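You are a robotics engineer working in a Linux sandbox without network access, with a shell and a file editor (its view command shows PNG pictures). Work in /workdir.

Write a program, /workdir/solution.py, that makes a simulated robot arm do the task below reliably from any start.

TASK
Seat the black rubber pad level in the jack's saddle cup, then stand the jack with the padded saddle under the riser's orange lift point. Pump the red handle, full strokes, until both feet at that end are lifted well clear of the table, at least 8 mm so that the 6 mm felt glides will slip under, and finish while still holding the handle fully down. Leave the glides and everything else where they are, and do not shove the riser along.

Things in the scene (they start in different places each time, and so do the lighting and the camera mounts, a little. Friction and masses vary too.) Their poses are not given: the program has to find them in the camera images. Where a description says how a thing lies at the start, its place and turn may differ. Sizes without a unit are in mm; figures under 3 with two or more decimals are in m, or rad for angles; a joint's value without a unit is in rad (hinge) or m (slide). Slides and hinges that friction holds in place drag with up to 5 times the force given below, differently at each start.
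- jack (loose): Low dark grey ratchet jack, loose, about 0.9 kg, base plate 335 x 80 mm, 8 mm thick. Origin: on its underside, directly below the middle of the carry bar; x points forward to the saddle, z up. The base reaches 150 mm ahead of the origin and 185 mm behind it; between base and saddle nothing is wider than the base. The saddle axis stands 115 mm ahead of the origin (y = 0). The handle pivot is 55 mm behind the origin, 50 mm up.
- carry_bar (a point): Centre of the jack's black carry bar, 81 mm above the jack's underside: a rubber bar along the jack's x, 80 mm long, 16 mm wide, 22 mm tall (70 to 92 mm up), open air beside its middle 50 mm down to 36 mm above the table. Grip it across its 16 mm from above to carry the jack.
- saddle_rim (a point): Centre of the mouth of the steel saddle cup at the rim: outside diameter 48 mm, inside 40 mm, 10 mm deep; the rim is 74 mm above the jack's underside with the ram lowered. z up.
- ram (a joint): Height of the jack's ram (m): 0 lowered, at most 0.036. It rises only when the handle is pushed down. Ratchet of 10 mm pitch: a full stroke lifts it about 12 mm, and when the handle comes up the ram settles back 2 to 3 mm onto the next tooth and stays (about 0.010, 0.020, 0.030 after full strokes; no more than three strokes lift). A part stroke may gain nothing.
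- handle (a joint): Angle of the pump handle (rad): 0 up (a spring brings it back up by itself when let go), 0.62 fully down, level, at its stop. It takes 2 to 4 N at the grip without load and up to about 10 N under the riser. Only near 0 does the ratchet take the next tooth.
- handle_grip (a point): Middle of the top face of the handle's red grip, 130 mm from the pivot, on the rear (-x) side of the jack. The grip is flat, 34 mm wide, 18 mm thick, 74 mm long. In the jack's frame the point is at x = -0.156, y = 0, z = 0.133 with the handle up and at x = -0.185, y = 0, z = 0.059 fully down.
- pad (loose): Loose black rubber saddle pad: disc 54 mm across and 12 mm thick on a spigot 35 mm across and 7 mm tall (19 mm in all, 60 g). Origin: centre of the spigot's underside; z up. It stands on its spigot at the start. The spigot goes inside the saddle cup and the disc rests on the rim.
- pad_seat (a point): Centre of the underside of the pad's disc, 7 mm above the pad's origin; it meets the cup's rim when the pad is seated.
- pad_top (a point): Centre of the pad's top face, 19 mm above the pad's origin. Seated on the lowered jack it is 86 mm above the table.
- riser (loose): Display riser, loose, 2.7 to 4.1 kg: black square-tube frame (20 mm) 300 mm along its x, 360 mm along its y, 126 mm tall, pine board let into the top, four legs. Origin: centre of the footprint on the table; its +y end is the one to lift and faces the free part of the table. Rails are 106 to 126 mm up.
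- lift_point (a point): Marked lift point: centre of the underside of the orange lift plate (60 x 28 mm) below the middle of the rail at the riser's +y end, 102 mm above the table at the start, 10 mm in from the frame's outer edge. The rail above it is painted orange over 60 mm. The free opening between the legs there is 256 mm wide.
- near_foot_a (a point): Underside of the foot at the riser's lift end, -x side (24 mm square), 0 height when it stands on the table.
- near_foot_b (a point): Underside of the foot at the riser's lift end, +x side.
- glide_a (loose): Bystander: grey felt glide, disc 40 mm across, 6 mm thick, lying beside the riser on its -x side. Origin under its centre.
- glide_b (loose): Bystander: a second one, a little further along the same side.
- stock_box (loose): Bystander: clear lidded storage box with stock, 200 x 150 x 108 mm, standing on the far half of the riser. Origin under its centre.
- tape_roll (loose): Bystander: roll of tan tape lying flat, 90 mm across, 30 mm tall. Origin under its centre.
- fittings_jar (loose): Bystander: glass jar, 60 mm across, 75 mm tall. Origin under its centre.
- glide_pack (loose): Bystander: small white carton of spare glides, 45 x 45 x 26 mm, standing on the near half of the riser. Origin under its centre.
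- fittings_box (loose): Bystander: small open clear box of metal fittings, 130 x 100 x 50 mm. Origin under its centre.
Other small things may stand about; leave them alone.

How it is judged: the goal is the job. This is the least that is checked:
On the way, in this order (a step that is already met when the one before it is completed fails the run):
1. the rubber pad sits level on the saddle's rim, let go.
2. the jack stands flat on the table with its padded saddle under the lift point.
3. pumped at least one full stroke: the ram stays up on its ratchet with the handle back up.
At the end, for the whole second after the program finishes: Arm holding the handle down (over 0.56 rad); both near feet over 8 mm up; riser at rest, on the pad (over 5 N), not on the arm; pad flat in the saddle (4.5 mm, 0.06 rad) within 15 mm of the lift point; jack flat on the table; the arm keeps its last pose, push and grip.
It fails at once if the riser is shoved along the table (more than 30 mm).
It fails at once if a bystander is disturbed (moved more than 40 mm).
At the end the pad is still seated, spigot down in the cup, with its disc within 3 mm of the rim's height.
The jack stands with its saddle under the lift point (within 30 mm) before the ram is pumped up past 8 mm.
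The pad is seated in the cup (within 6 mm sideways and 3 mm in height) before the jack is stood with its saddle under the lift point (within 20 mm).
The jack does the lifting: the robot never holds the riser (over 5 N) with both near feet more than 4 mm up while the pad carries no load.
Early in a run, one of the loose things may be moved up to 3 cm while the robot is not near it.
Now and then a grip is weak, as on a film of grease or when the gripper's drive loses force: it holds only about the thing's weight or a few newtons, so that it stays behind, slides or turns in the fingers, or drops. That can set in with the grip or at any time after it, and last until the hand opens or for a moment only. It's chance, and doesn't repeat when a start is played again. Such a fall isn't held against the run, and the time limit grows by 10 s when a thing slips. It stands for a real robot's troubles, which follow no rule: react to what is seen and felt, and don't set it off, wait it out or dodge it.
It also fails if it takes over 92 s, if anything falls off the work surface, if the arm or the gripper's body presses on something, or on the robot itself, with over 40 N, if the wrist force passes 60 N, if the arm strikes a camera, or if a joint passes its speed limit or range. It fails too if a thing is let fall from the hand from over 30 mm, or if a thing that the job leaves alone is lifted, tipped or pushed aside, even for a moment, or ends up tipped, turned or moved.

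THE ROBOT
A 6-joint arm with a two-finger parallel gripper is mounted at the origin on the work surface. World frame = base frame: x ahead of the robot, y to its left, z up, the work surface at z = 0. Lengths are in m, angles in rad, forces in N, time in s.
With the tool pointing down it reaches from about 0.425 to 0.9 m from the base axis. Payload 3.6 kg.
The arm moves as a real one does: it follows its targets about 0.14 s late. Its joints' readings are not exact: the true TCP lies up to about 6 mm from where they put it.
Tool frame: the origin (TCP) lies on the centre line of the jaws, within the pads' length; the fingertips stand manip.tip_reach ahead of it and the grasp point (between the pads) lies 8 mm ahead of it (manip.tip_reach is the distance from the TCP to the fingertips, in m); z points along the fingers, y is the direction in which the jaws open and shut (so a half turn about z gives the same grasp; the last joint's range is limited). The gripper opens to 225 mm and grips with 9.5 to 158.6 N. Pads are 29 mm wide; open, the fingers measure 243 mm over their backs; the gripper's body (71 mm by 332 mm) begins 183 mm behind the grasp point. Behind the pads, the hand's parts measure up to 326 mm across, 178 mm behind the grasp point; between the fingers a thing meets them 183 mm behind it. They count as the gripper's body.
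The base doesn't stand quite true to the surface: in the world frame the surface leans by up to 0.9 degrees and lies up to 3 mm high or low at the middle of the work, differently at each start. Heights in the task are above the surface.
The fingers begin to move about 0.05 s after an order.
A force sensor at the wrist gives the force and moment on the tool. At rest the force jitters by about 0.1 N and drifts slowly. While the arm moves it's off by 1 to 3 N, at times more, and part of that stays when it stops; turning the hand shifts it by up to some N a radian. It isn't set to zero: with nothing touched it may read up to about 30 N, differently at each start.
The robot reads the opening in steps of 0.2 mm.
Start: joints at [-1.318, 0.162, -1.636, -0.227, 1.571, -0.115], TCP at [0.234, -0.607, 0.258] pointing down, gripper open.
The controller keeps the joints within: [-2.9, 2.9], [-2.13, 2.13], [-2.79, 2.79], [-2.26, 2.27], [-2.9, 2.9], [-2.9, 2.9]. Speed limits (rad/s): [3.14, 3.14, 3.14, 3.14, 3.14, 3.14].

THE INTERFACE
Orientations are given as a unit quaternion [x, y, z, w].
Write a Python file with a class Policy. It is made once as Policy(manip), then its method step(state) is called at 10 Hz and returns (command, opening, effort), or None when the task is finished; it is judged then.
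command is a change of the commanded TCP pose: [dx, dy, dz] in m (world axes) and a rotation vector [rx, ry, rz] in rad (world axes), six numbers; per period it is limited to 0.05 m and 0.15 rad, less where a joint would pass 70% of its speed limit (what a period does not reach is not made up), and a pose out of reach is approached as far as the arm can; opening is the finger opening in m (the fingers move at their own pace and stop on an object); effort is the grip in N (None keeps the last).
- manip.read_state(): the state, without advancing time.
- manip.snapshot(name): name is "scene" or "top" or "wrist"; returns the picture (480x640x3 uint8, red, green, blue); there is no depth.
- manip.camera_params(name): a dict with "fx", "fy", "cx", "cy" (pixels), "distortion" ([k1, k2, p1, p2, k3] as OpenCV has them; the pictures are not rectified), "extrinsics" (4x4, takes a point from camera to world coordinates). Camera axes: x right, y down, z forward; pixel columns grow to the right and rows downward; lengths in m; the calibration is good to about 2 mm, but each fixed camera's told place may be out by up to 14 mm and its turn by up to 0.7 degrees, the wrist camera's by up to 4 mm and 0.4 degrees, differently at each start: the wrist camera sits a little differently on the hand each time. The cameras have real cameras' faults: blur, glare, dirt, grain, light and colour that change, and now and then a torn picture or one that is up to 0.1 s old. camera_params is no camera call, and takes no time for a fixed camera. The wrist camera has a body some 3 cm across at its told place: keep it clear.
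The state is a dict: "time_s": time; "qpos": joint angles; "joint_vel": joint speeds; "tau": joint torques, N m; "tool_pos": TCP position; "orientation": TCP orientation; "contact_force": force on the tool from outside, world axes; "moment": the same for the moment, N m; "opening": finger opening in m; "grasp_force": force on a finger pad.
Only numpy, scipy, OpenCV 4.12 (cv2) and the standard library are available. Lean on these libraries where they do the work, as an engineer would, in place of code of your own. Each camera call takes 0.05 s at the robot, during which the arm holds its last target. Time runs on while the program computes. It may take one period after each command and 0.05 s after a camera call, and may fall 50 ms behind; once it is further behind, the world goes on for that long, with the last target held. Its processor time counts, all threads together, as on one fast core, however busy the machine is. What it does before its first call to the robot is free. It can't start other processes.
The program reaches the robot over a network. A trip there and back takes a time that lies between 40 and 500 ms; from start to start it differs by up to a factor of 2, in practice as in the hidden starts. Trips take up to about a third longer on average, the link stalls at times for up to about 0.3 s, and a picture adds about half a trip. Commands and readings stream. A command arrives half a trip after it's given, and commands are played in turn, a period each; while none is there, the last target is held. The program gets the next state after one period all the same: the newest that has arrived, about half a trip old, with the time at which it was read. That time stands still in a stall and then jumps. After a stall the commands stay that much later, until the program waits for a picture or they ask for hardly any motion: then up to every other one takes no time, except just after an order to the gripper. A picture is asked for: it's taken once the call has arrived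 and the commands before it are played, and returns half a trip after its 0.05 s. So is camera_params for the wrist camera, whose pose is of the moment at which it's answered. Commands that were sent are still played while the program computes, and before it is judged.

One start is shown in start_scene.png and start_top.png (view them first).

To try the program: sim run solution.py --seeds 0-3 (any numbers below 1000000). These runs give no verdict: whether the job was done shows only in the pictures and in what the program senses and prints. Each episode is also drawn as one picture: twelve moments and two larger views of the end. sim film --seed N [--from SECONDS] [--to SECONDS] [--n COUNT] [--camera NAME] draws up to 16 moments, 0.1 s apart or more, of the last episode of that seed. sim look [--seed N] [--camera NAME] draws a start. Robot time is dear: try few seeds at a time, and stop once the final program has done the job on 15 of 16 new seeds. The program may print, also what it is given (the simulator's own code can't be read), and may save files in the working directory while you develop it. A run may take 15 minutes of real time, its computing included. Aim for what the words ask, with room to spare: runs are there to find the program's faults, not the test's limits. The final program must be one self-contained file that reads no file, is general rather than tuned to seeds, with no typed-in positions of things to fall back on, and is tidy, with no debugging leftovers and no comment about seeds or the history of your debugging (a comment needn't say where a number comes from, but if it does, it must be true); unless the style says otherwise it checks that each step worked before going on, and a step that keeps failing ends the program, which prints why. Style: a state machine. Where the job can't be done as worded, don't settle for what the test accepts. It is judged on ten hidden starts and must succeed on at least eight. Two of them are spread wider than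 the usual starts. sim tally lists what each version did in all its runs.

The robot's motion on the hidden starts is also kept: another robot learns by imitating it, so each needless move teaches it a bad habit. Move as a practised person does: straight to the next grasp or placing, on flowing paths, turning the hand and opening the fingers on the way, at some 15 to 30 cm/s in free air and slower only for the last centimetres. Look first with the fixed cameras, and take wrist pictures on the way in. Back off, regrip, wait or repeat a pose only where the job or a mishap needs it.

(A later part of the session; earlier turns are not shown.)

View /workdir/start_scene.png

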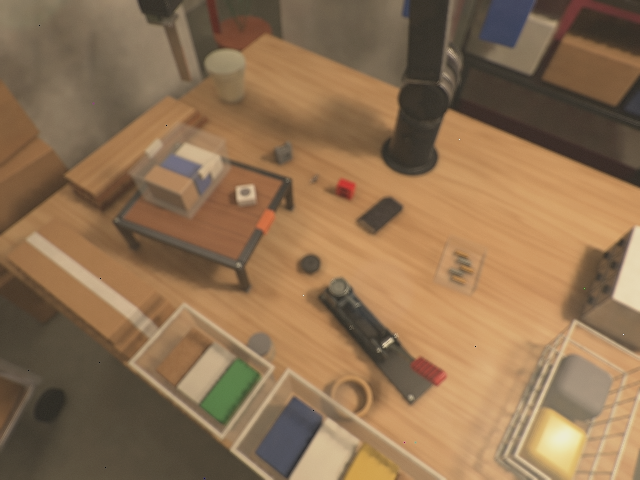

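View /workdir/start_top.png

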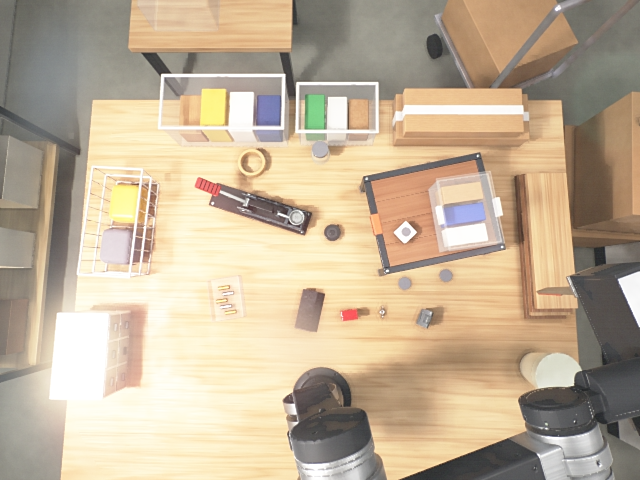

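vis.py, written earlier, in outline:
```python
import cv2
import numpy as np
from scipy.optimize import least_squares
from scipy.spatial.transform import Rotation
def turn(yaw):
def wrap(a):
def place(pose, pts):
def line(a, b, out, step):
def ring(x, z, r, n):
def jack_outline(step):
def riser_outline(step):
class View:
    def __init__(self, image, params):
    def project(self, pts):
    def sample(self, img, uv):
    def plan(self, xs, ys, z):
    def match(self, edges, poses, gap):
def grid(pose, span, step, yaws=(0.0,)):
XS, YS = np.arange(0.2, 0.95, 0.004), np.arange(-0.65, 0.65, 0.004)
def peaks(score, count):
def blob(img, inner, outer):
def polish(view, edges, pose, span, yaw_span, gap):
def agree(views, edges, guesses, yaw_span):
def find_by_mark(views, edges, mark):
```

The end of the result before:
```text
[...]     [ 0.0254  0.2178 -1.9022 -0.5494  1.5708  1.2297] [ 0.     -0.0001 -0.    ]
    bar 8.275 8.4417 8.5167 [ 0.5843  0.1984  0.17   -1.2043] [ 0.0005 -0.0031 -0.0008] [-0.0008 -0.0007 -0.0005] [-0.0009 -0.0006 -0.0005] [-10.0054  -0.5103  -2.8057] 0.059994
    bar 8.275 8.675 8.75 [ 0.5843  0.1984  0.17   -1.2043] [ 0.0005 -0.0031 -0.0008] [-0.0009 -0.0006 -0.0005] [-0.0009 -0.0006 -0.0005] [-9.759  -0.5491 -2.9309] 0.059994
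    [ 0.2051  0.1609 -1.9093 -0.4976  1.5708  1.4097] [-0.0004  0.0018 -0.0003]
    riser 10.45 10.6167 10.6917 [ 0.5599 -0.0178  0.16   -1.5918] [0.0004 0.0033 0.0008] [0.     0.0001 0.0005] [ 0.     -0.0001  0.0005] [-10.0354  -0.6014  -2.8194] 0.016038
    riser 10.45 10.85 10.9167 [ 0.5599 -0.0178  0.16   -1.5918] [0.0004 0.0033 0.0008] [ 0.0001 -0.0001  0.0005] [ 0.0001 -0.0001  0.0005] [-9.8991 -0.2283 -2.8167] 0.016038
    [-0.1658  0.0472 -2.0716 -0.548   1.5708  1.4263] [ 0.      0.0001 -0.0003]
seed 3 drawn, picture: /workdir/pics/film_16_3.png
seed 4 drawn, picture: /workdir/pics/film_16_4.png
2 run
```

```bash
cd /workdir; python3 - <<'E'
import pickle,cv2,numpy as np,glob
rows=[]
for f in sorted(glob.glob('d2/*.pkl')):
    d=pickle.load(open(f,'rb')); rows.append([p[1][...,::-1] for p in d['pics'][1::2]])
for i,r in enumerate(rows): cv2.imwrite(f'w{i}.png',cv2.resize(np.vstack([np.hstack(r[:2]),np.hstack(r[2:])]),None,fx=1.5,fy=1.5,interpolation=cv2.INTER_CUBIC))
E
```

View /workdir/w0.png

View /workdir/w1.png

View /workdir/pics/film_16_4.png

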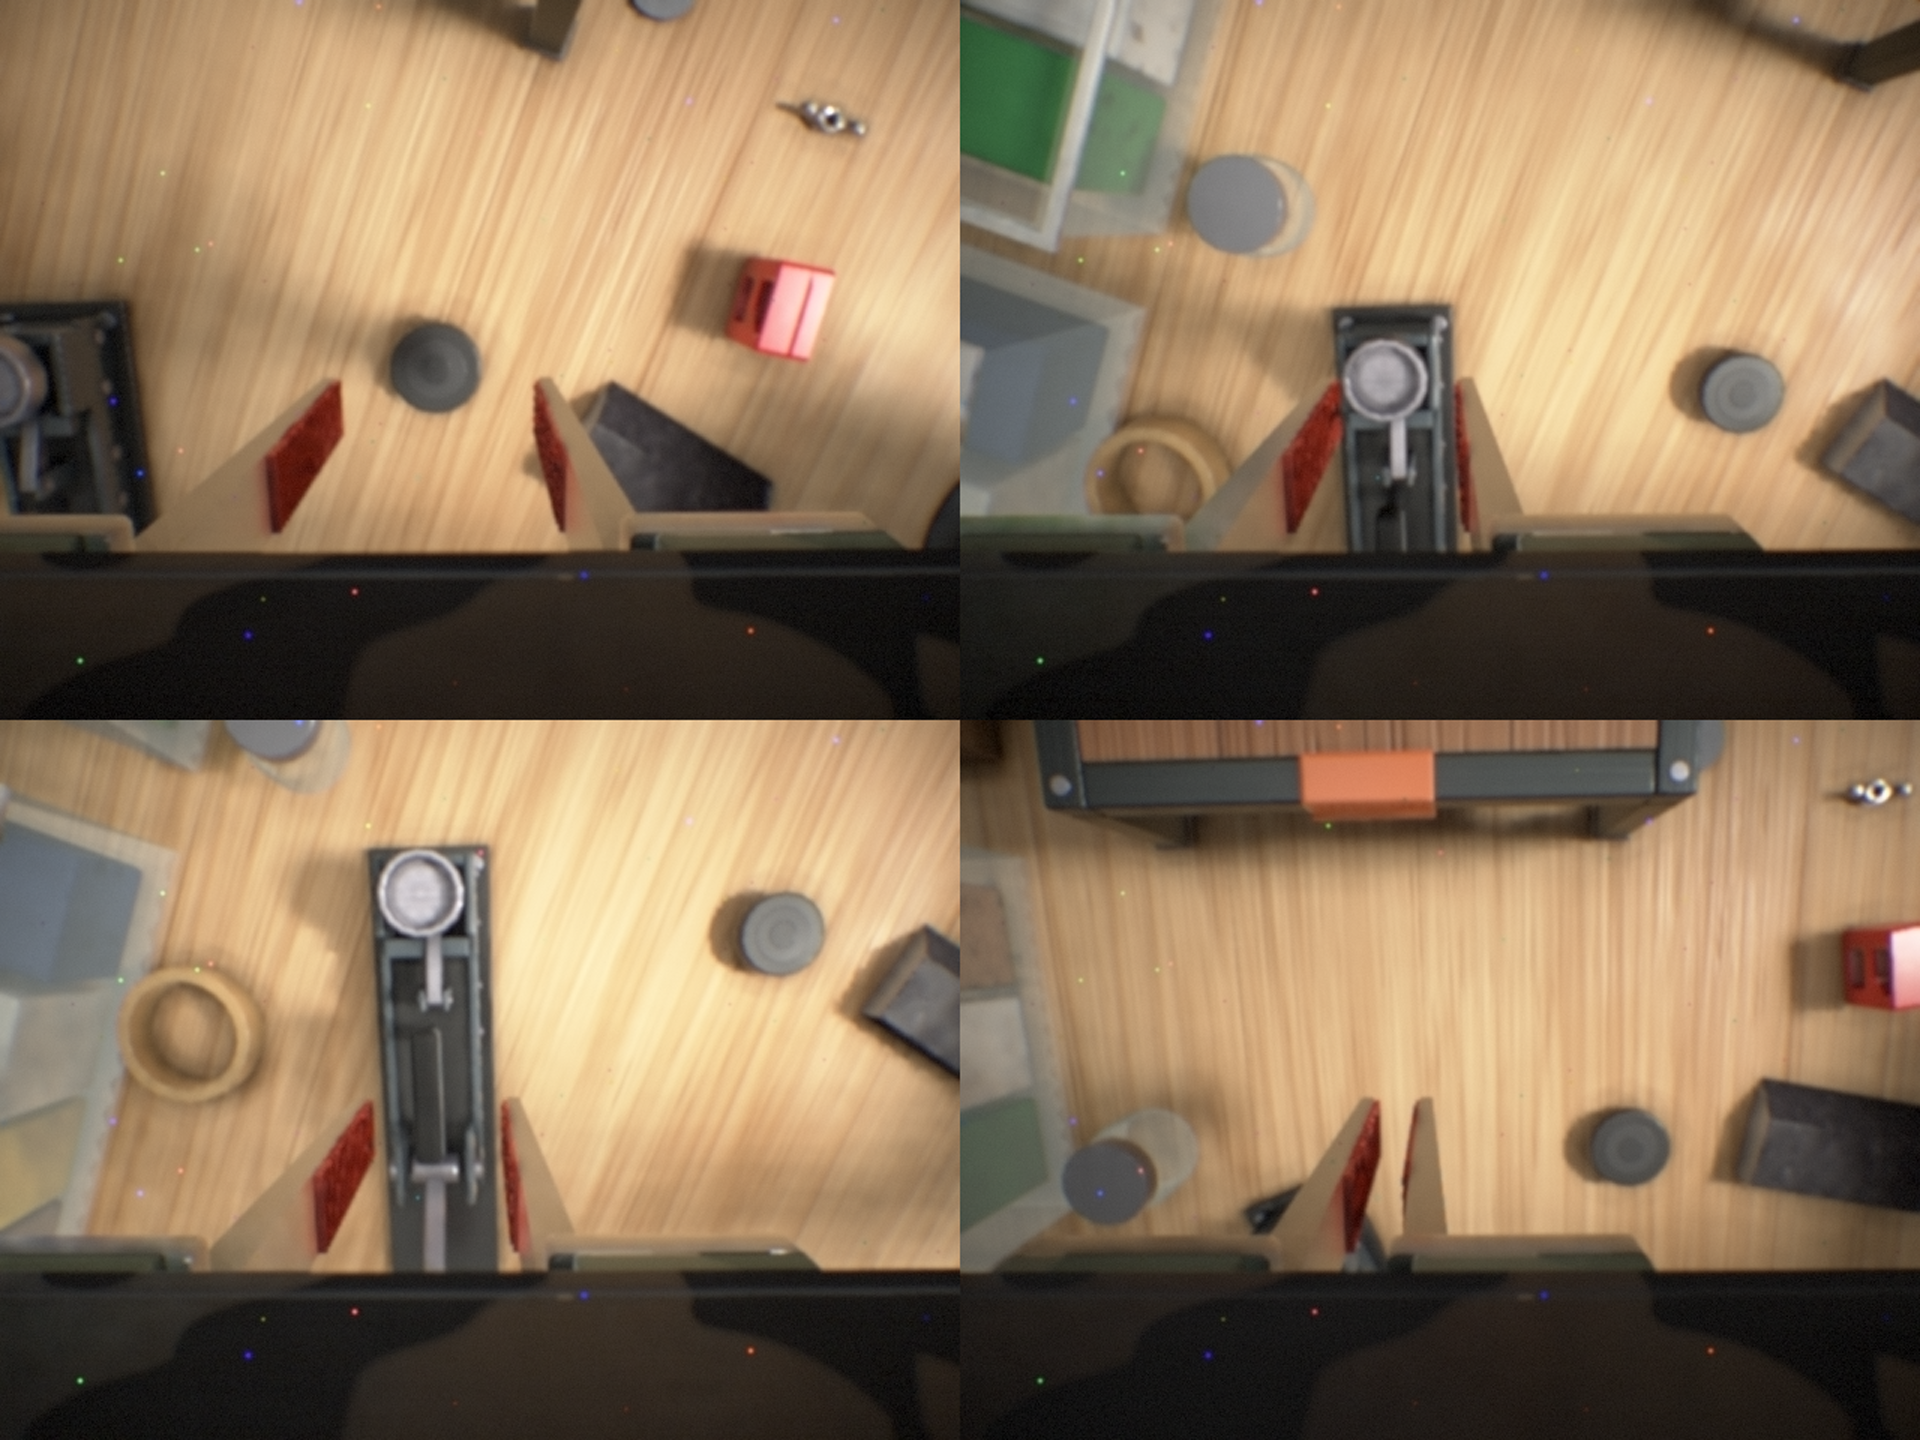

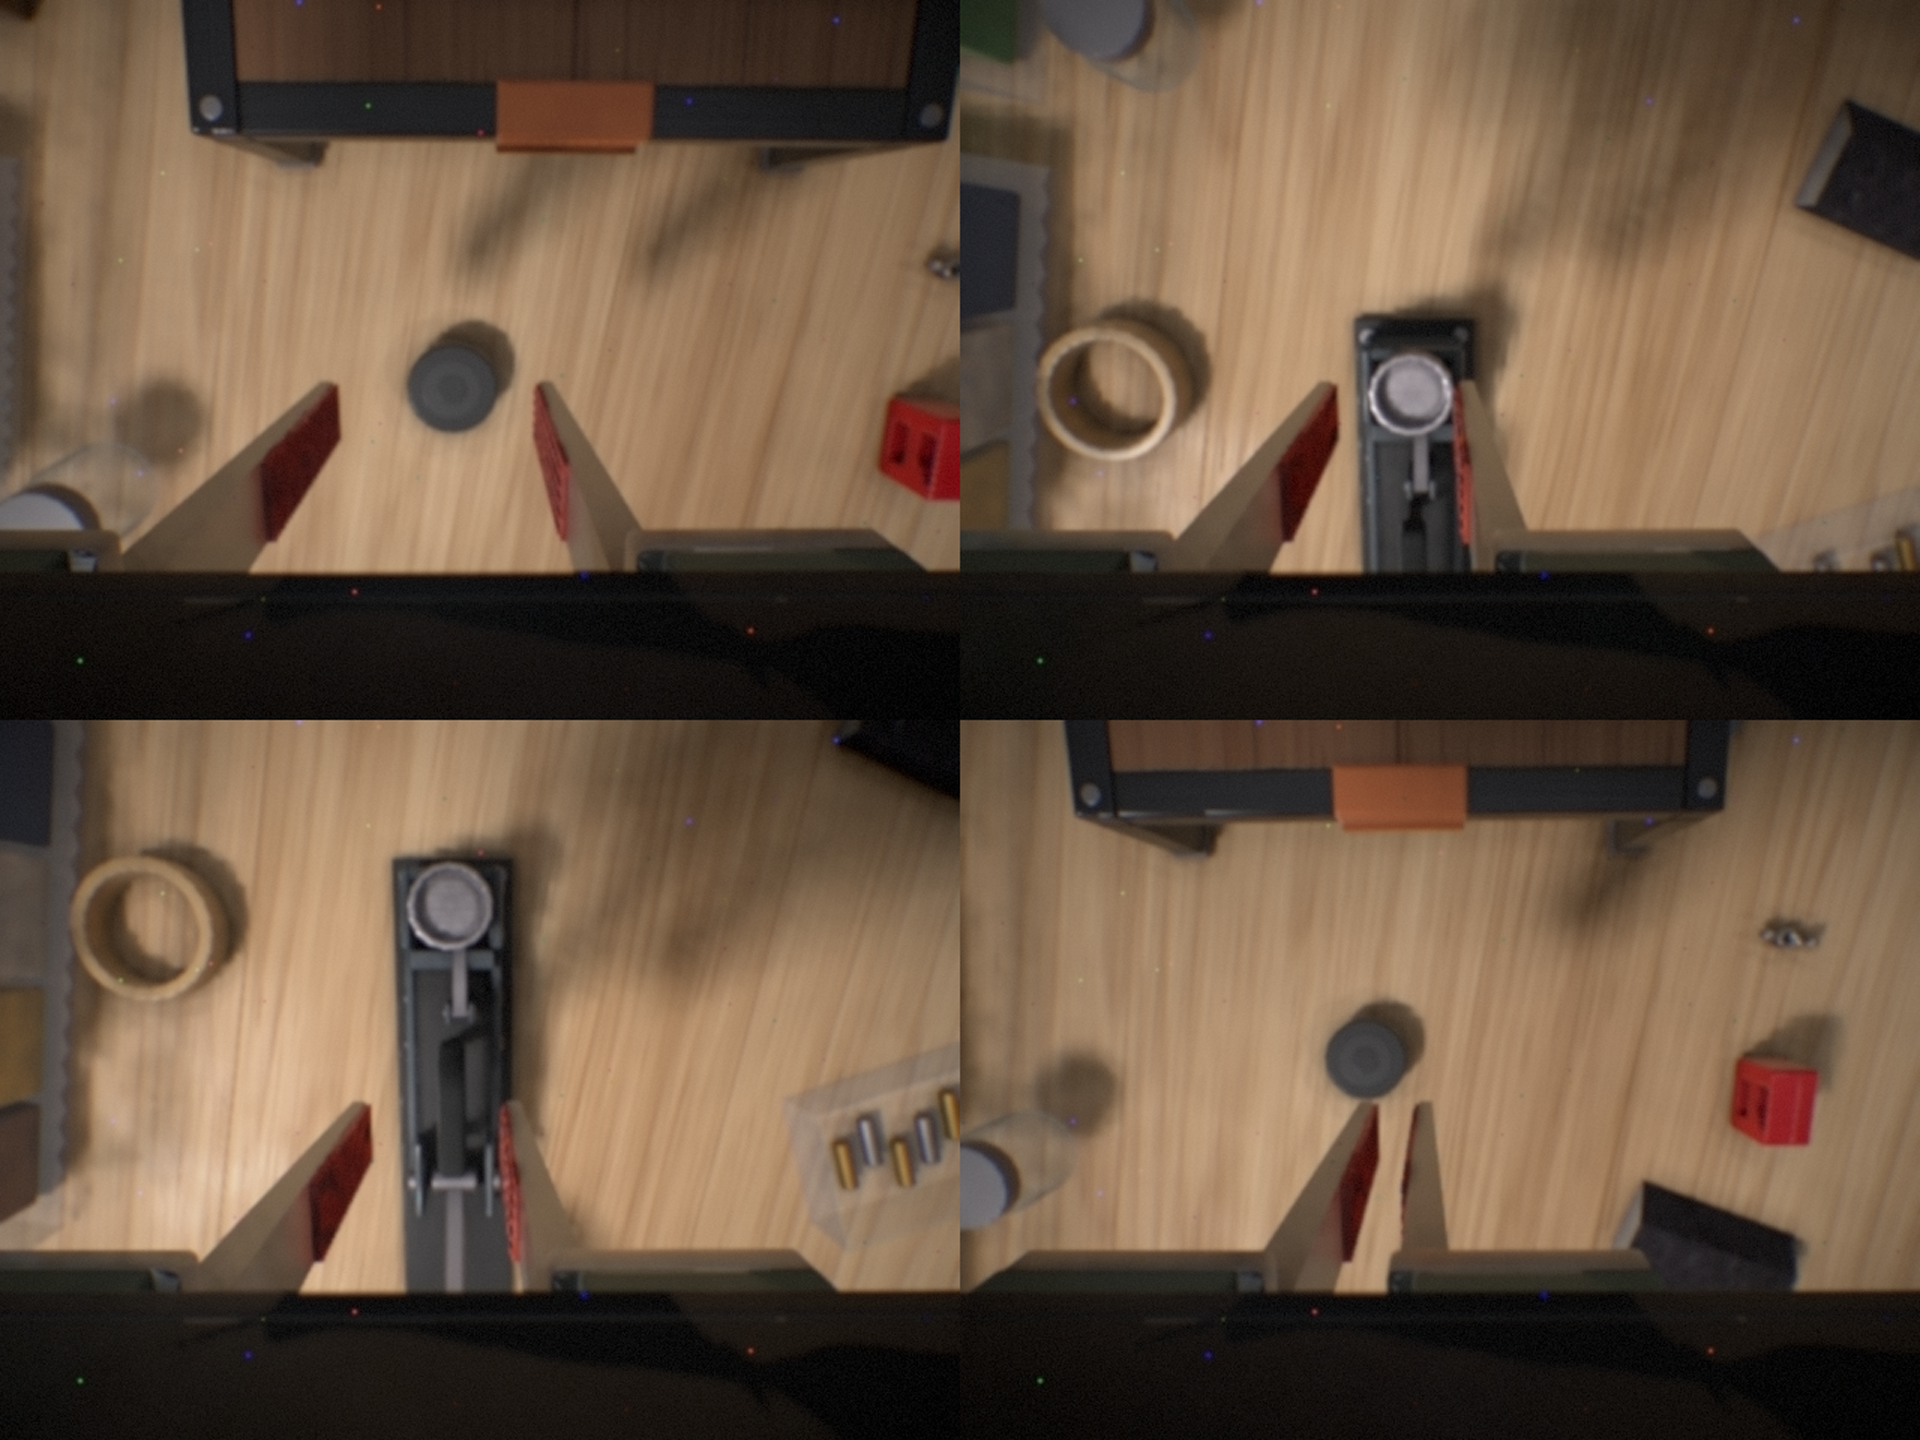

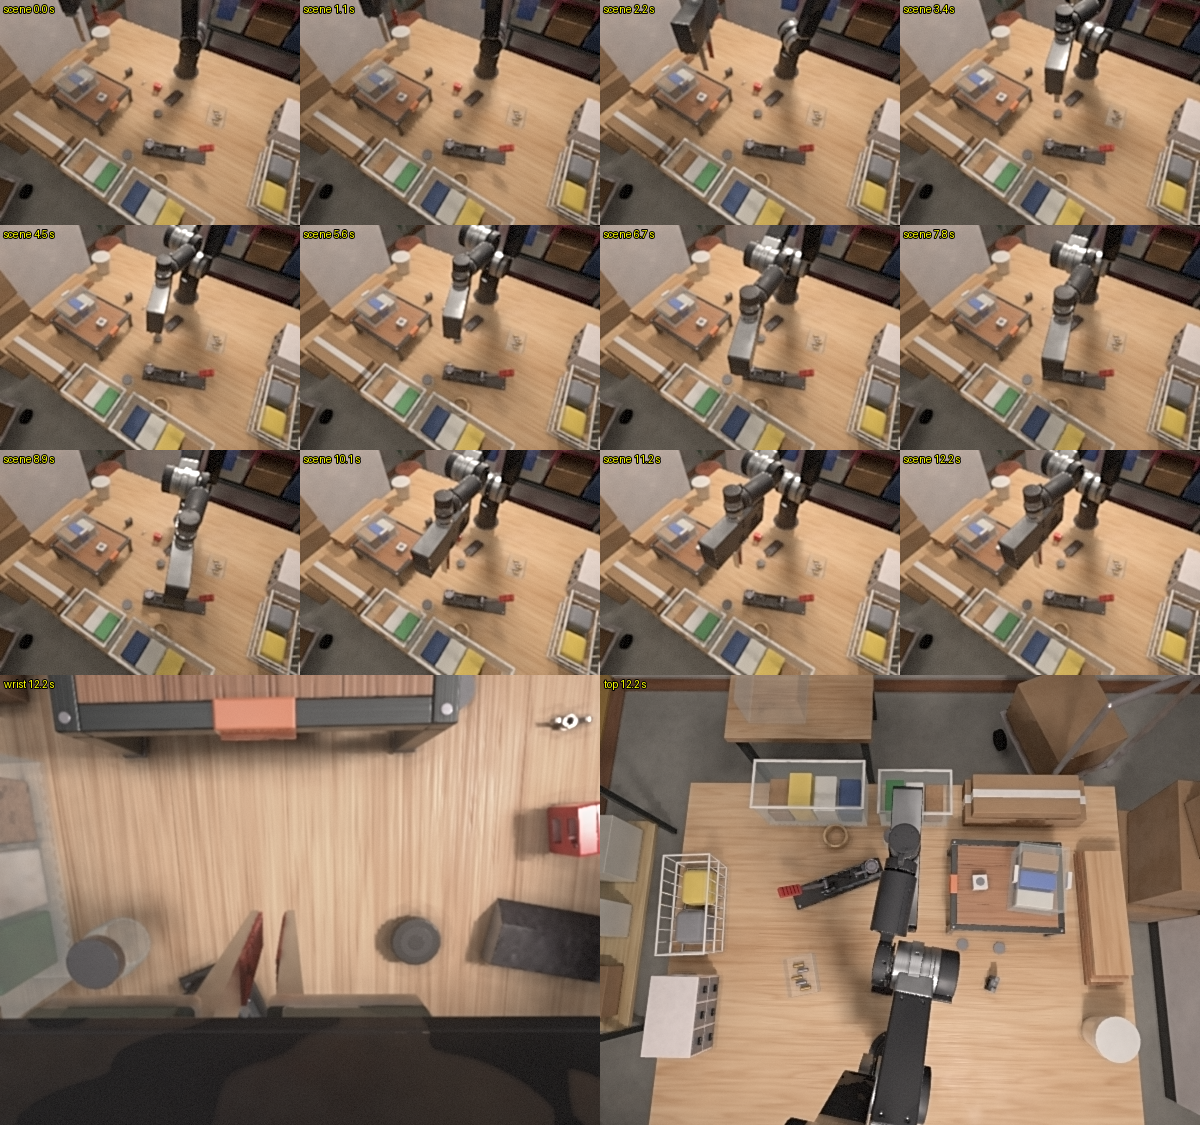

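```bash
cd /workdir; cat > t2.py <<'E'
from vis import *
import pickle,glob
rows=[]
for f in sorted(glob.glob('d2/*.pkl')):
    d=pickle.load(open(f,'rb')); row=[]
    for (n,im,p,st),P in zip(d['pics'][1::2],[d['p'][:3]+[0,0,.019],place(d['j'],[.115,0,.074]),place(d['j'],[.115,0,.074]),d['r'][:3]+[0,0,.126]]):
        u=View(im,p).project(P)
        c=cv2.getRectSubPix(im,(120,120),tuple(u)); row.append(cv2.resize(c,None,fx=4,fy=4,interpolation=cv2.INTER_CUBIC)[...,::-1])
    rows.append(np.hstack(row))
cv2.imwrite('z.png',np.vstack(rows))
E
python3 t2.py
```

View /workdir/z.png

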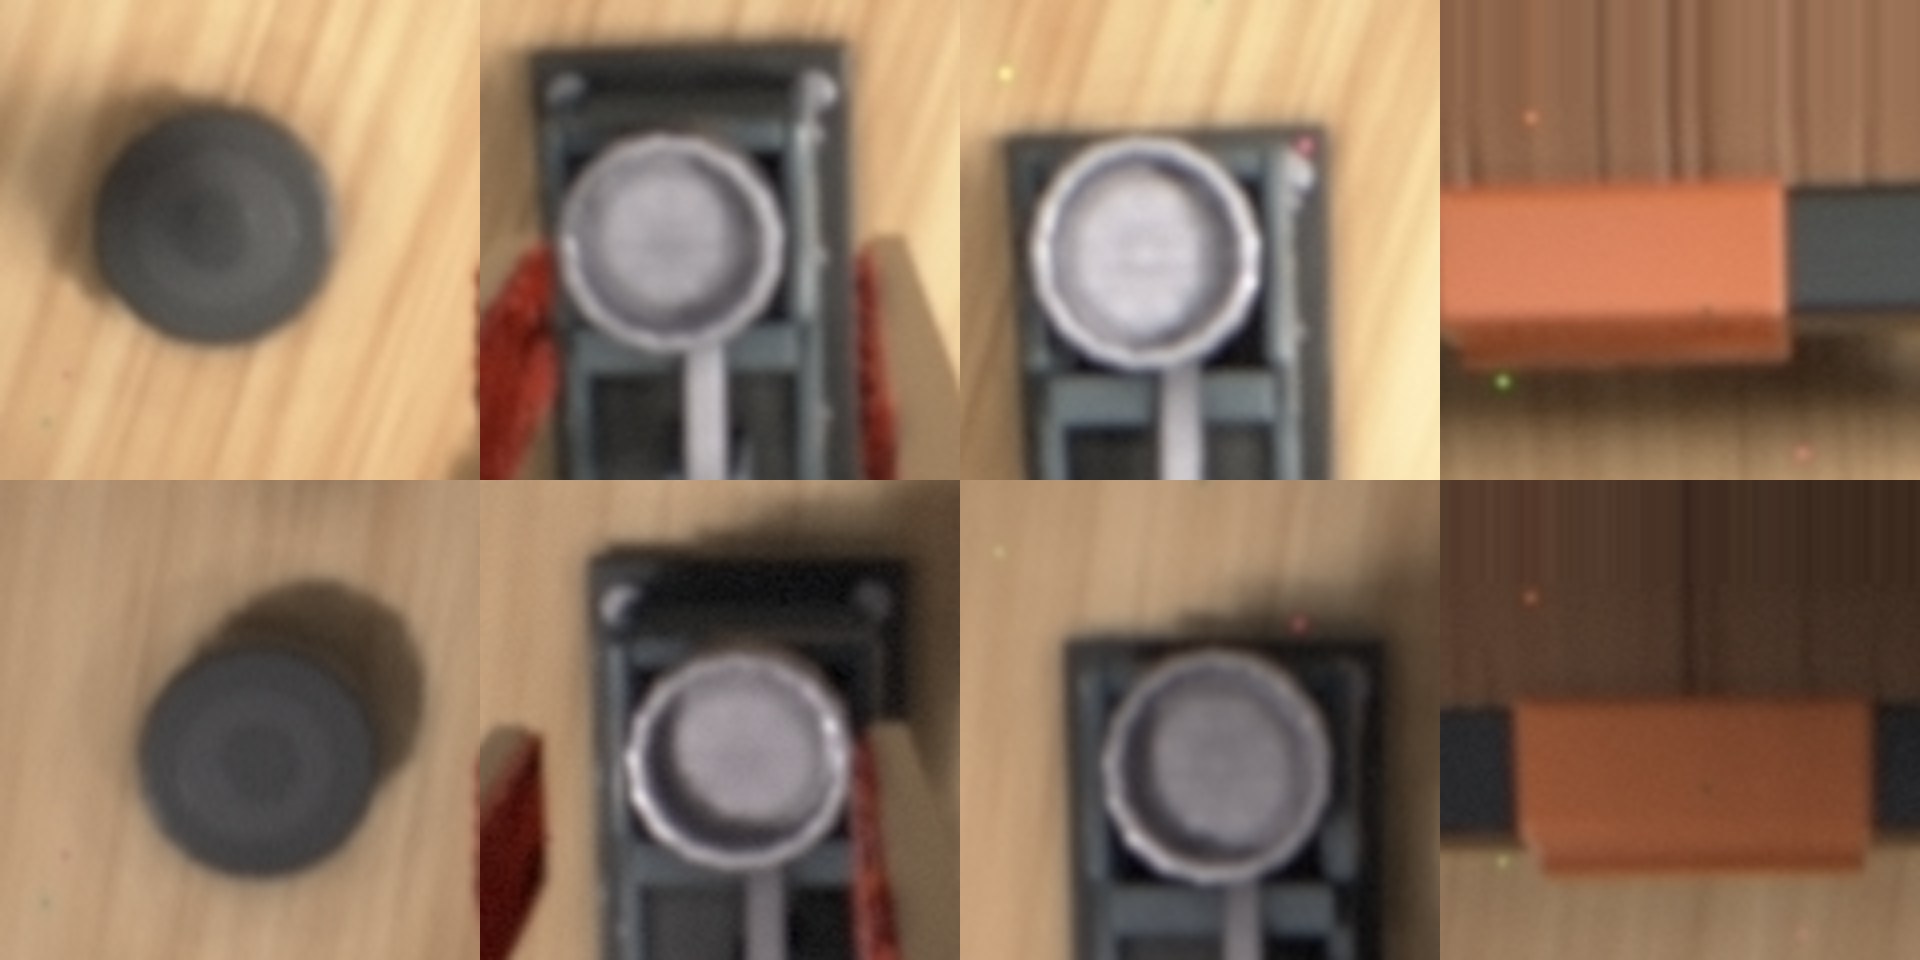

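```bash
cd /workdir; cat > solution.py <<'E'
"""Seat the pad in the jack's saddle, stand the jack under the riser and pump the riser up.

A pose is (x, y, z, yaw) in the world.  The hand always points down.  Over the jack its
x axis is the jack's, so that the wrist camera looks ahead to the saddle and the riser.
"""
import cv2
import numpy as np
from scipy.optimize import least_squares
from scipy.spatial.transform import Rotation

cv2.setNumThreads(1)

PERIOD = 0.1
FAST, BRISK, SLOW, CREEP = 0.28, 0.18, 0.07, 0.012      # m/s
TURN_RATE = 1.0                                         # rad/s
TRIES = 4

PAD_RADIUS, PAD_SEAT, PAD_TOP = 0.027, 0.007, 0.019
SADDLE_X, RIM_Z, RIM_RADIUS = 0.115, 0.074, 0.024
BAR_Z = 0.081
PIVOT_X, PIVOT_Z, HANDLE_TRAVEL, GRIP_FACE = -0.055, 0.050, 0.62, 0.009
RED_GRIP = (-0.156, 0.0, 0.133)
ORANGE_MARK = (0.0, 0.0, 0.126)
FINGER_HALF_WIDTH = 0.0145

PAD_OPENING, BAR_OPENING = 0.082, 0.046
PAD_EFFORT, JACK_EFFORT = 25.0, 90.0
TIP_CLEARANCE = 0.006       # fingertips above the table when taking the pad
CARRY_HEIGHT = 0.008        # half of the gap between the seated pad and the lift plate


class Failure(Exception):
    """A step that cannot be completed."""


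# ---------------------------------------------------------------- geometry

def turn(yaw):
    c, s = np.cos(yaw), np.sin(yaw)
    return np.array([[c, -s, 0.0], [s, c, 0.0], [0.0, 0.0, 1.0]])


def wrap(angle):
    return (angle + np.pi) % (2 * np.pi) - np.pi


def place(pose, points):
    """World coordinates of points given in a pose's frame."""
    return np.asarray(points, float) @ turn(pose[3]).T + pose[:3]


def local(pose, points):
    """Coordinates in a pose's frame of points given in the world."""
    return (np.asarray(points, float) - pose[:3]) @ turn(pose[3])


def shifted(pose, x=0.0, y=0.0, z=0.0):
    return np.r_[place(pose, (x, y, z)), pose[3]]


def apart(a, b):
    return float(np.hypot(a[0] - b[0], a[1] - b[1]))


def tool_frame(state):
    frame = np.eye(4)
    frame[:3, :3] = Rotation.from_quat(state["orientation"]).as_matrix()
    frame[:3, 3] = state["tool_pos"]
    return frame


def tool_pose(state):
    frame = tool_frame(state)
    return np.r_[frame[:3, 3], np.arctan2(frame[1, 0], frame[0, 0])]


# ---------------------------------------------------------------- outlines
# One row per point on an upright wall: x, y, top z, bottom z, outward normal x and y.

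def wall(a, b, top, bottom, normal, step=0.012):
    count = max(2, int(apart(a, b) / step) + 1)
    return np.hstack([np.linspace(a, b, count), np.tile([top, bottom, *normal], (count, 1))])


def disc(radius, top, bottom, count=48):
    angle = np.arange(count) * 2 * np.pi / count
    normal = np.stack([np.cos(angle), np.sin(angle)], 1)
    return np.hstack([radius * normal, np.tile([top, bottom], (count, 1)), normal])


PAD = disc(PAD_RADIUS, PAD_TOP, PAD_SEAT)
RIM = disc(RIM_RADIUS, 0.0, 0.0)
JACK = np.vstack(
    [wall((-0.18, s * 0.04), (0.145, s * 0.04), 0.008, 0.0, (0, s)) for s in (-1, 1)]
    + [wall((x, -0.035), (x, 0.035), 0.008, 0.0, (np.sign(x), 0), 0.005) for x in (-0.185, 0.15)])
# The riser's pose is taken below its lift point, with x pointing in under the board.
RISER = np.vstack([part for s in (-1, 1) for part in (
    wall((-0.01, s * 0.036), (-0.01, s * 0.125), 0.126, 0.106, (-1, 0)),
    wall((0.01, s * 0.036), (0.01, s * 0.125), 0.126, 0.126, (1, 0)),
    wall((-0.006, s * 0.03), (0.006, s * 0.03), 0.126, 0.126, (0, -s), 0.003),
    wall((0.0, s * 0.15), (0.16, s * 0.15), 0.126, 0.106, (0, s), 0.02),
    wall((0.02, s * 0.13), (0.14, s * 0.13), 0.126, 0.126, (0, -s), 0.02))])

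# Colour weights that rise across an edge from the thing to what lies around it.
ON_WOOD = np.float32([1.0, 0.0, -0.6])
STEEL_ON_DARK = np.float32([0.0, 0.0, -1.0])


# ---------------------------------------------------------------- vision

class View:
    """One picture with the pose it was taken from."""

    def __init__(self, image, params, frame):
        self.frame = np.asarray(frame, float)
        self.focal = np.array([params["fx"], params["fy"]])
        self.centre = np.array([params["cx"], params["cy"]])
        self.radial = np.asarray(params["distortion"][:2], float)
        self.rgb = cv2.GaussianBlur(cv2.medianBlur(image, 3).astype(np.float32), (0, 0), 0.7)
        self.log = np.log(self.rgb + 10)
        self.clear = np.ones(image.shape[:2], np.uint8)

    def project(self, points):
        p = (points - self.frame[:3, 3]) @ self.frame[:3, :3]
        xy = p[..., :2] / p[..., 2:]
        r2 = np.minimum(xy[..., :1] ** 2 + xy[..., 1:] ** 2, 2.0)
        return xy * (1 + r2 * (self.radial[0] + r2 * self.radial[1])) * self.focal + self.centre

    @staticmethod
    def sample(image, pixels):
        return cv2.remap(image, pixels.astype(np.float32), None, cv2.INTER_LINEAR)

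    def hide(self, points, margin):
        """Leave the convex hull of some world points, and a margin in pixels, out of all fits."""
        hull = cv2.convexHull(np.rint(self.project(points)).astype(np.int32))
        cv2.fillConvexPoly(self.clear, hull, 0)
        cv2.polylines(self.clear, [hull], True, 0, 2 * margin)

    def silhouette(self, outline, pose):
        """Points and normals of an outline in its own frame, at the height they show from here."""
        eye = local(pose, self.frame[:3, 3])
        facing = ((eye[:2] - outline[:, :2]) * outline[:, 4:]).sum(1) > 0
        points = np.c_[outline[:, :2], np.where(facing, outline[:, 3], outline[:, 2])]
        return points, np.c_[outline[:, 4:], np.zeros(len(outline))]

    def match(self, outline, poses, gap, steel=False):
        """Share of the outline that shows at each pose, as dark grey on wood or steel on dark."""
        points, normals = self.silhouette(outline, poses.mean(0))
        c, s = np.cos(poses[:, 3:]), np.sin(poses[:, 3:])
        sides, seen = [], 1
        for p in (points + gap * normals, points - gap * normals):
            turned = np.stack([c * p[:, 0] - s * p[:, 1], s * p[:, 0] + c * p[:, 1], 0 * c + p[:, 2]], -1)
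            pixels = self.project(turned + poses[:, None, :3])
            sides.append(self.sample(self.log, pixels))
            seen = seen * self.sample(self.clear, pixels)
        red, green, blue = np.moveaxis(sides[0] - sides[1], -1, 0)
        if steel:
            score = np.tanh(-blue / 0.6)
        else:
            score = 0.65 * np.tanh(red / 0.45) + 0.35 * np.tanh((green - blue) / 0.15)
        return (score * seen).mean(1)

    def search(self, outline, pose, span, yaw_span=0.0, gap=0.006, steel=False):
        """Best pose near a guess, from ever finer grids, and its score."""
        yaws = np.linspace(-yaw_span, yaw_span, 5 if yaw_span else 1)
        steps = int(np.clip(round(span / gap), 3, 8))
        for scale in (1.0, 0.25):
            d = np.linspace(-span, span, 2 * steps + 1)
            poses = pose + scale * np.stack(np.meshgrid(d, d, [0.0], yaws), -1).reshape(-1, 4)
            score = self.match(outline, poses, gap, steel)
            pose = poses[score.argmax()]
        return pose, score.max()

    def refine(self, outline, guess, sigma, colour=ON_WOOD, reach=4.0):
        """Fit an outline to the edges within reach (pixels); sigma says how far to trust the guess.

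        Without a colour, edges of either sign count.  Returns the pose and the points that fit.
        """
        along = np.arange(-reach - 1, reach + 1.01, 0.25)
        points, normals = self.silhouette(outline, guess)
        pose, good = guess, np.zeros(len(points), bool)
        for _ in range(3):
            pixels = self.project(place(pose, points))
            across = self.project(place(pose, points + 0.001 * normals)) - pixels
            across /= np.linalg.norm(across, axis=1, keepdims=True)
            rays = pixels[:, None] + along[:, None] * across[:, None]
            profile = self.sample(self.rgb, rays)
            rise = profile[:, 8:] - profile[:, :-8]
            rise = np.linalg.norm(rise, axis=2) / 2 if colour is None else rise @ colour
            peak = rise.argmax(1)
            use = (self.sample(self.clear, rays).all(1) & (rise.max(1) > 3)
                   & (peak > 0) & (peak < rise.shape[1] - 1))
            if use.sum() < 6:
                return pose, use
            edge = pixels + along[4:-4][peak, None] * across

            def miss(p):
                return ((self.project(place(p, points)) - edge) * across).sum(1)

            fit = least_squares(lambda u: np.r_[miss(guess + u * sigma)[use] / 0.7, u],
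                                (pose - guess) / sigma, loss="soft_l1", xtol=1e-3, ftol=1e-3)
            pose = guess + fit.x * sigma
            good = use & (np.abs(miss(pose)) < 1.0)
        return pose, good


class Survey:
    """Rough poses from the fixed cameras, which need not agree exactly."""

    XS, YS = np.arange(0.2, 0.95, 0.004), np.arange(-0.65, 0.65, 0.004)

    def __init__(self, views):
        self.views = views

    def spots(self, view, z, colour, size, count):
        """Places on a level plane where a blob of the given log colour stands out most."""
        x, y = np.meshgrid(self.XS, self.YS, indexing="ij")
        plane = view.sample(view.log, view.project(np.stack([x, y, np.full_like(x, z)], -1)))
        plane = plane @ np.float32(colour)
        blob = cv2.GaussianBlur(plane, (0, 0), size) - cv2.GaussianBlur(plane, (0, 0), size + 5)
        top = blob >= cv2.dilate(blob, np.ones((11, 11), np.uint8))
        return np.c_[x[top], y[top]][np.argsort(-blob[top])[:count]]

    def agree(self, outline, guesses, yaw_span):
        best = None, -1.0
        for guess in guesses:
            poses, scores = zip(*(v.search(outline, guess, 0.024, yaw_span) for v in self.views))
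            if np.mean(scores) > best[1]:
                best = np.average(poses, 0, np.maximum(scores, 0.01) ** 2), np.mean(scores)
        return best

    def marked(self, outline, mark):
        """Pose and score of a dark thing that carries a red or orange mark."""
        yaws = np.radians(np.arange(-180, 180, 3.0))
        guesses = []
        for view in self.views:
            found = []
            for x, y in self.spots(view, mark[2], (1, -1, 0), 2.5, 14):
                poses = np.c_[x - mark[0] * np.cos(yaws), y - mark[0] * np.sin(yaws), 0 * yaws, yaws]
                score = view.match(outline[::2], poses, 0.009)
                found.append((poses[score.argmax()], score.max()))
            guesses += [pose for pose, _ in sorted(found, key=lambda f: -f[1])[:2]]
        return self.agree(outline[::2], guesses, 0.06)

    def pad(self, allowed):
        guesses = []
        for view in self.views:
            found = [view.search(PAD[::2], np.r_[xy, 0, 0], 0.006)
                     for xy in self.spots(view, PAD_TOP, (-1, 0, 0), 4, 30) if allowed(xy)]
            guesses += [pose for pose, _ in sorted(found, key=lambda f: -f[1])[:3]]
        return self.agree(PAD[::2], guesses, 0.0)


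def off_jack(jack, xy):
    """Distance of a point from the jack's base."""
    x, y, _ = local(jack, (xy[0], xy[1], 0.0))
    return np.hypot(max(x - 0.15, -0.185 - x, 0.0), max(abs(y) - 0.04, 0.0))


def off_riser(riser, xy):
    """Distance of a point from the riser's footprint."""
    x, y, _ = local(riser, (xy[0], xy[1], 0.0))
    return np.hypot(max(x - 0.35, -0.01 - x, 0.0), max(abs(y) - 0.15, 0.0))


# ---------------------------------------------------------------- the robot

class Arm:
    """Motions and senses.  The motions are generators that yield one command per period."""

    def __init__(self, manip, state):
        self.manip, self.state = manip, state
        self.target = tool_pose(state)
        self.opening, self.effort = state["opening"], PAD_EFFORT
        self.cameras = {name: manip.camera_params(name) for name in ("top", "scene", "wrist")}
        self.mount = np.linalg.inv(tool_frame(state)) @ self.cameras["wrist"]["extrinsics"]

    @property
    def pose(self):
        return tool_pose(self.state)

    @property
    def lift(self):
        """Upward force on the tool, offset included."""
        return self.state["contact_force"][2]

    def command(self, pose):
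        change = pose - self.target
        self.target = np.array(pose, float)
        return np.r_[change[:3], 0.0, 0.0, change[3]], self.opening, self.effort

    def route(self, legs):
        """Poses, one per period, along (pose, speed) legs with rounded corners and soft ends."""
        poses, times = [self.target], [0.0]
        for pose, speed in legs:
            change = pose - poses[-1]
            change[3] = wrap(change[3])
            poses.append(poses[-1] + change)
            times.append(times[-1] + max(np.linalg.norm(change[:3]) / speed, abs(change[3]) / TURN_RATE, 1e-3))
        ticks = np.arange(-3, times[-1] / PERIOD + 4) * PERIOD
        window = np.array([1, 2, 2, 1]) / 6
        return np.stack([np.convolve(np.interp(ticks, times, column), window, "valid")
                         for column in np.transpose(poses)], 1)[1:]

    def move(self, *legs, until=None):
        """Follow the legs; returns True if until() stopped the motion early."""
        for pose in self.route(legs):
            if until and until():
                return True
            yield self.command(pose)
        return False

    def settle(self, until=None):
        """Hold the target till the arm has caught up with it."""
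        for _ in range(8):
            if until and until():
                return True
            if np.linalg.norm(self.pose[:3] - self.target[:3]) < 0.002 and np.abs(self.state["joint_vel"]).max() < 0.02:
                break
            yield self.command(self.target)
        return False

    def fingers(self, opening, effort=None):
        """Move the fingers and wait till they are there or have stopped on something."""
        self.opening, self.effort = opening, effort or self.effort
        for _ in range(25):
            yield self.command(self.target)
            width = self.state["opening"]
            if abs(width - opening) < 0.003 or (opening < width and self.state["grasp_force"] > 0.6 * self.effort):
                break

    def fixed_view(self, name):
        return View(self.manip.snapshot(name), self.cameras[name], self.cameras[name]["extrinsics"])

    def wrist_view(self):
        """A wrist picture with the hand's own parts left out."""
        image = self.manip.snapshot("wrist")
        self.state = self.manip.read_state()
        view = View(image, self.cameras["wrist"], tool_frame(self.state) @ self.mount)
        half, tip = self.state["opening"] / 2, self.manip.tip_reach
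        sections = ((-tip, FINGER_HALF_WIDTH, 0.009), (0.17, 0.02, 0.045))
        for side in (-1, 1):
            view.hide(place(self.pose, [(x, side * y, z) for z, wide, thick in sections
                                        for x in (-wide, wide) for y in (half, half + thick)]), 4)
        view.hide(place(self.pose, [(x, y, 0.175) for x in (-0.036, 0.041) for y in (-0.12, 0.12)]), 4)
        return view


# ---------------------------------------------------------------- the job

class Policy:
    """A state machine.  Each state is a generator of commands that returns the next state."""

    def __init__(self, manip):
        self.manip = manip
        self.arm = None
        self.program = self.run()

    def step(self, state):
        self.arm = self.arm or Arm(self.manip, state)
        self.arm.state = state
        return next(self.program, None)

    def run(self):
        state, visits = self.survey, {}
        try:
            while state:
                name = state.__name__
                visits[name] = visits.get(name, 0) + 1
                if visits[name] > TRIES + 1:
                    raise Failure(f"{name} keeps failing")
                self.say(name)
                state = yield from state()
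            self.say("done")
        except Failure as why:
            self.say(f"stopped: {why}")

    def say(self, text):
        print(f"{self.arm.state['time_s']:5.1f} s  {text}")

    def survey(self):
        arm = self.arm
        survey = Survey([arm.fixed_view("top"), arm.fixed_view("scene")])
        self.jack, a = survey.marked(JACK, RED_GRIP)
        self.riser, b = survey.marked(RISER, ORANGE_MARK)
        self.pad, c = survey.pad(lambda xy: np.hypot(*xy) > 0.33 and off_jack(self.jack, xy) > 0.01 and off_riser(self.riser, xy) > 0.0)
        print(self.jack, a, self.riser, b, self.pad, c)
        self.pad[3] = self.jack[3]
        arm.opening = PAD_OPENING
        over = shifted(self.pad, z=0.11)
        back = np.r_[arm.target[:2] - over[:2], 0, 0] / apart(arm.target, over)
        yield from arm.move((over + 0.24 * back + (0, 0, 0.18, 0), FAST), (over + 0.03 * back + (0, 0, 0.08, 0), FAST), (over, BRISK))
        yield from arm.settle()
        return self.take_pad

    def take_pad(self):
        arm = self.arm
        view = arm.wrist_view()
        pad, score = view.search(PAD, self.pad, 0.05, gap=0.004)
        pad, good = view.refine(PAD, pad, (0.005, 0.005, 0.004, 1e-6))
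        print('pad', pad, score, good.sum())
        bias = (pad - self.pad) * (1, 1, 1, 0)
        if np.hypot(*bias[:2]) > 0.018: bias[:2] = 0
        self.jack += bias; self.riser += bias
        grasp = shifted(pad, z=TIP_CLEARANCE + self.manip.tip_reach)
        base = arm.lift
        yield from arm.move((shifted(grasp, z=0.025), BRISK), (shifted(grasp, z=0.004), SLOW))
        yield from arm.settle()
        base = arm.lift
        yield from arm.move((shifted(grasp, z=-0.015), 0.006), until=lambda: arm.lift - base > 3)
        print('touch', arm.pose, arm.target, arm.lift-base)
        for i in range(4): yield arm.command(arm.target); print(arm.pose, arm.lift-base)
        yield from arm.move((grasp, SLOW))
        yield from arm.fingers(0.0, PAD_EFFORT)
        view = arm.wrist_view()
        held, good = view.refine(PAD, pad, (0.005, 0.005, 0.004, 1e-6), reach=8)
        self.held = local(arm.pose, held[:3])
        print('held', self.held, good.sum(), arm.state['opening'], arm.pose)
        self.grasp_z = arm.pose[2]
        return self.seat_pad

    def seat_pad(self):
        arm = self.arm
        start = arm.target
        look = shifted(self.jack, x=SADDLE_X - 0.024); look[2] = start[2] + RIM_Z + 0.04
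        d = apart(start, look)
        up = start + (look - start) * max(0, 1 - 0.12 / d); up[2] = look[2] - 0.01
        yield from arm.move((shifted(start, z=0.02), BRISK), (up, FAST), (look, BRISK))
        yield from arm.settle()
        view = arm.wrist_view()
        pad = shifted(arm.pose, *self.held)
        view.hide(np.vstack([place(pad, PAD[:, [0, 1, k]]) for k in (2, 3)]), 2)
        jack, score = view.search(JACK, self.jack, 0.045, 0.06, gap=0.005)
        jack, good = view.refine(JACK, jack, (0.005, 0.005, 0.002, 0.03))
        print('jack', jack, score, good.sum())
        cup, score = view.search(RIM, shifted(jack, x=SADDLE_X, z=RIM_Z), 0.006, gap=0.002, steel=True)
        cup, good = view.refine(RIM, cup, (0.003, 0.003, 0.001, 1e-6), STEEL_ON_DARK, 3)
        print('cup', local(jack, cup[:3]), score, good.sum())
        self.jack = jack
        cup[3] = arm.target[3]
        seat = shifted(cup, *-self.held); seat[2] = self.grasp_z + RIM_Z - PAD_SEAT
        yield from arm.move((shifted(seat, z=0.022), SLOW), (shifted(seat, z=0.010), 0.04))
        base = arm.lift
        hit = yield from arm.move((shifted(seat, z=-0.008), CREEP), until=lambda: arm.lift - base > 3)
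        print('seat', hit, arm.pose - seat, arm.target - seat, arm.lift - base)
        yield from arm.move((np.r_[arm.target[:2], arm.pose[2], arm.target[3]], SLOW))
        yield from arm.fingers(0.07)
        arm.wrist_view()
        over = shifted(self.jack, z=0.135)
        yield from arm.move((shifted(arm.target, z=0.035), BRISK), (over, BRISK))
        yield from arm.settle()
        return self.take_jack

    def take_jack(self):
        arm = self.arm
        view = arm.wrist_view()
        jack, score = view.search(JACK, self.jack, 0.02, 0.04, gap=0.004)
        jack, good = view.refine(JACK, jack, (0.005, 0.005, 0.002, 0.03))
        print('jack', jack, score, good.sum())
        pad, good = view.refine(PAD, shifted(jack, x=SADDLE_X, z=RIM_Z - PAD_SEAT), (0.005, 0.005, 0.004, 1e-6), None)
        print('pad', local(jack, pad[:3]), good.sum())
        self.jack = jack
        arm.opening = BAR_OPENING
        grasp = shifted(jack, z=BAR_Z + 0.003)
        yield from arm.move((shifted(grasp, z=0.03), BRISK), (grasp, SLOW * 1.5))
        yield from arm.fingers(0.0, JACK_EFFORT)
        print(arm.state['opening'])
        return self.carry_jack

    def carry_jack(self):
        arm = self.arm
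        start = arm.target
        base = arm.lift
        way = self.riser - start
        heading = self.riser[3] + np.clip(wrap(np.arctan2(way[1], way[0]) - self.riser[3]), -0.3, 0.3)
        stand = shifted(np.r_[self.riser[:2], start[2] + CARRY_HEIGHT, heading], x=-SADDLE_X)
        yield from arm.move((shifted(start, z=CARRY_HEIGHT), 0.04), (shifted(stand, x=-0.07), BRISK), (shifted(stand, x=-0.012), 0.1))
        yield from arm.settle()
        print('weight', base - arm.lift)
        view = arm.wrist_view()
        riser, score = view.search(RISER, self.riser, 0.045, 0.06, gap=0.005)
        riser, good = view.refine(RISER, riser, (0.005, 0.005, 0.002, 0.03))
        print('riser', riser, score, good.sum())
        self.riser = riser
        stand = shifted(np.r_[riser[:2], start[2], heading], x=-SADDLE_X)
        yield from arm.move((shifted(stand, z=0.006), 0.05), (shifted(stand, z=-0.008), CREEP), until=lambda: arm.lift - base > 0)
        print('down', arm.pose - stand, arm.lift - base)
        self.jack = np.r_[stand[:2], self.jack[2] + arm.pose[2] - stand[2], heading]
        yield from arm.move((np.r_[arm.target[:2], arm.pose[2], arm.target[3]], SLOW))
        yield from arm.fingers(0.06)
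        yield from arm.move((shifted(self.jack, z=0.125), BRISK), (shifted(self.jack, x=-0.09, z=0.18), FAST), (shifted(self.jack, x=-0.135, z=0.185), BRISK))
        yield from arm.settle()
        return self.pump

    def on_handle(self, angle):
        rise = HANDLE_TRAVEL - angle
        c, s = np.cos(rise), np.sin(rise)
        return shifted(self.jack, x=PIVOT_X - 0.135 * c + GRIP_FACE * s + FINGER_HALF_WIDTH,
                       z=PIVOT_Z + 0.135 * s + GRIP_FACE * c + self.manip.tip_reach)

    def pump(self):
        arm = self.arm
        view = arm.wrist_view()
        arm.fixed_view('scene')
        jack, score = view.search(JACK, self.jack, 0.03, 0.06, gap=0.004)
        jack, good = view.refine(JACK, jack, (0.005, 0.005, 0.002, 0.03))
        print('jack', local(self.jack, jack[:3]), jack[3]-self.jack[3], score, good.sum())
        self.jack = jack
        arm.opening = 0.0
        yield from arm.move((shifted(self.on_handle(0), z=0.008), 0.05))
        for k in range(3):
            base = arm.lift
            yield from arm.move(*[(self.on_handle(a), 0.1) for a in np.linspace(0, 0.55, 8)], (self.on_handle(0.70), CREEP), until=lambda: arm.lift - base > 15)
            print('stop', arm.pose - self.on_handle(0.62), arm.target - self.on_handle(0.62), arm.lift - base)
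            arm.fixed_view('scene')
            if k < 2:
                yield from arm.move(*[(self.on_handle(a), 0.15) for a in np.linspace(0.55, 0, 8)], (shifted(self.on_handle(0), z=0.008), 0.1))
        for i in range(5): yield arm.command(arm.target)
E
cat > rec.py <<'E'


import pickle as _pk, os as _os, time as _tm
np.set_printoptions(precision=4, suppress=True, linewidth=160)
_Base = Policy
class _Tap:
    def __init__(s, m, o): s.m=m; s.o=o; s.tip_reach=m.tip_reach
    def read_state(s): return s.m.read_state()
    def camera_params(s,n): return s.m.camera_params(n)
    def snapshot(s,n):
        im=s.m.snapshot(n); s.o._pics.append(dict(cam=n,im=im,st=s.m.read_state(),phase=s.o._phase,
            est={k:np.copy(v) for k,v in vars(s.o).items() if isinstance(v,(np.ndarray,float))})); return im
class Policy(_Base):
    def __init__(s,m):
        s._pics=[]; s._log=[]; s._phase=''; s._txt=[]; super().__init__(_Tap(m,s))
    def say(s,t):
        if ' ' not in t: s._phase=t
        super().say(t)
    def step(s,st):
        try: r=super().step(st)
        except Exception:
            import traceback; print(traceback.format_exc()); r=None
        s._log.append((st,s.arm.target.copy(),s._phase,s.arm.opening))
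        if r is None:
            key='%.3f_%.3f'%tuple(s.arm.cameras['top']['extrinsics'][:2,3])+'_%d'%(_tm.time()%1e6)
            print('REC',key)
            _pk.dump(dict(pics=s._pics,log=s._log,cams=s.arm.cameras,mount=s.arm.mount),open('/workdir/rec/%s.pkl'%key,'wb'))
        return r
E
cat > go.sh <<'E'
#!/bin/bash
cd /workdir; mkdir -p rec; cat solution.py ${2:+$2} rec.py > dev.py; sim run dev.py --seeds $1 > last.txt 2>&1; cat last.txt >> all.txt
awk '/^seed [0-9]+: /{s=$2; sub(":","",s)} /REC/{system("mv rec/"$2".pkl rec/s"s".pkl")}' last.txt; grep -v REC last.txt
E
chmod +x go.sh; ./go.sh 3
```

```text
seed 3: stopped at 6.73 s: the force at the wrist passed 60 N (6.73 s, 0.2 s of it while the program computed)
  peaks (forces smoothed over 0.04 s; joint_speed as a share of its limit): {'wrist_N': 60.16, 'joint_speed': 0.21}
  printed:
      0.0 s  survey
    [ 0.5384  0.3172  0.     -1.395 ] 0.7033278 [ 0.5218 -0.2193  0.     -1.4064] 0.805094 [ 0.55   -0.0734  0.      0.    ] 0.7761373
      3.9 s  take_pad
    pad [ 0.5452 -0.061  -0.0104 -1.395 ] 0.8010742 37
    touch [ 0.5454 -0.0612  0.015  -1.3949] [ 0.5452 -0.061   0.0129 -1.395 ] 21.050794883510193
    [ 0.5455 -0.0612  0.0149 -1.3949] 39.90505818624956
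seed 3 drawn, picture: /workdir/pics/film_17_3.png
1 run
```

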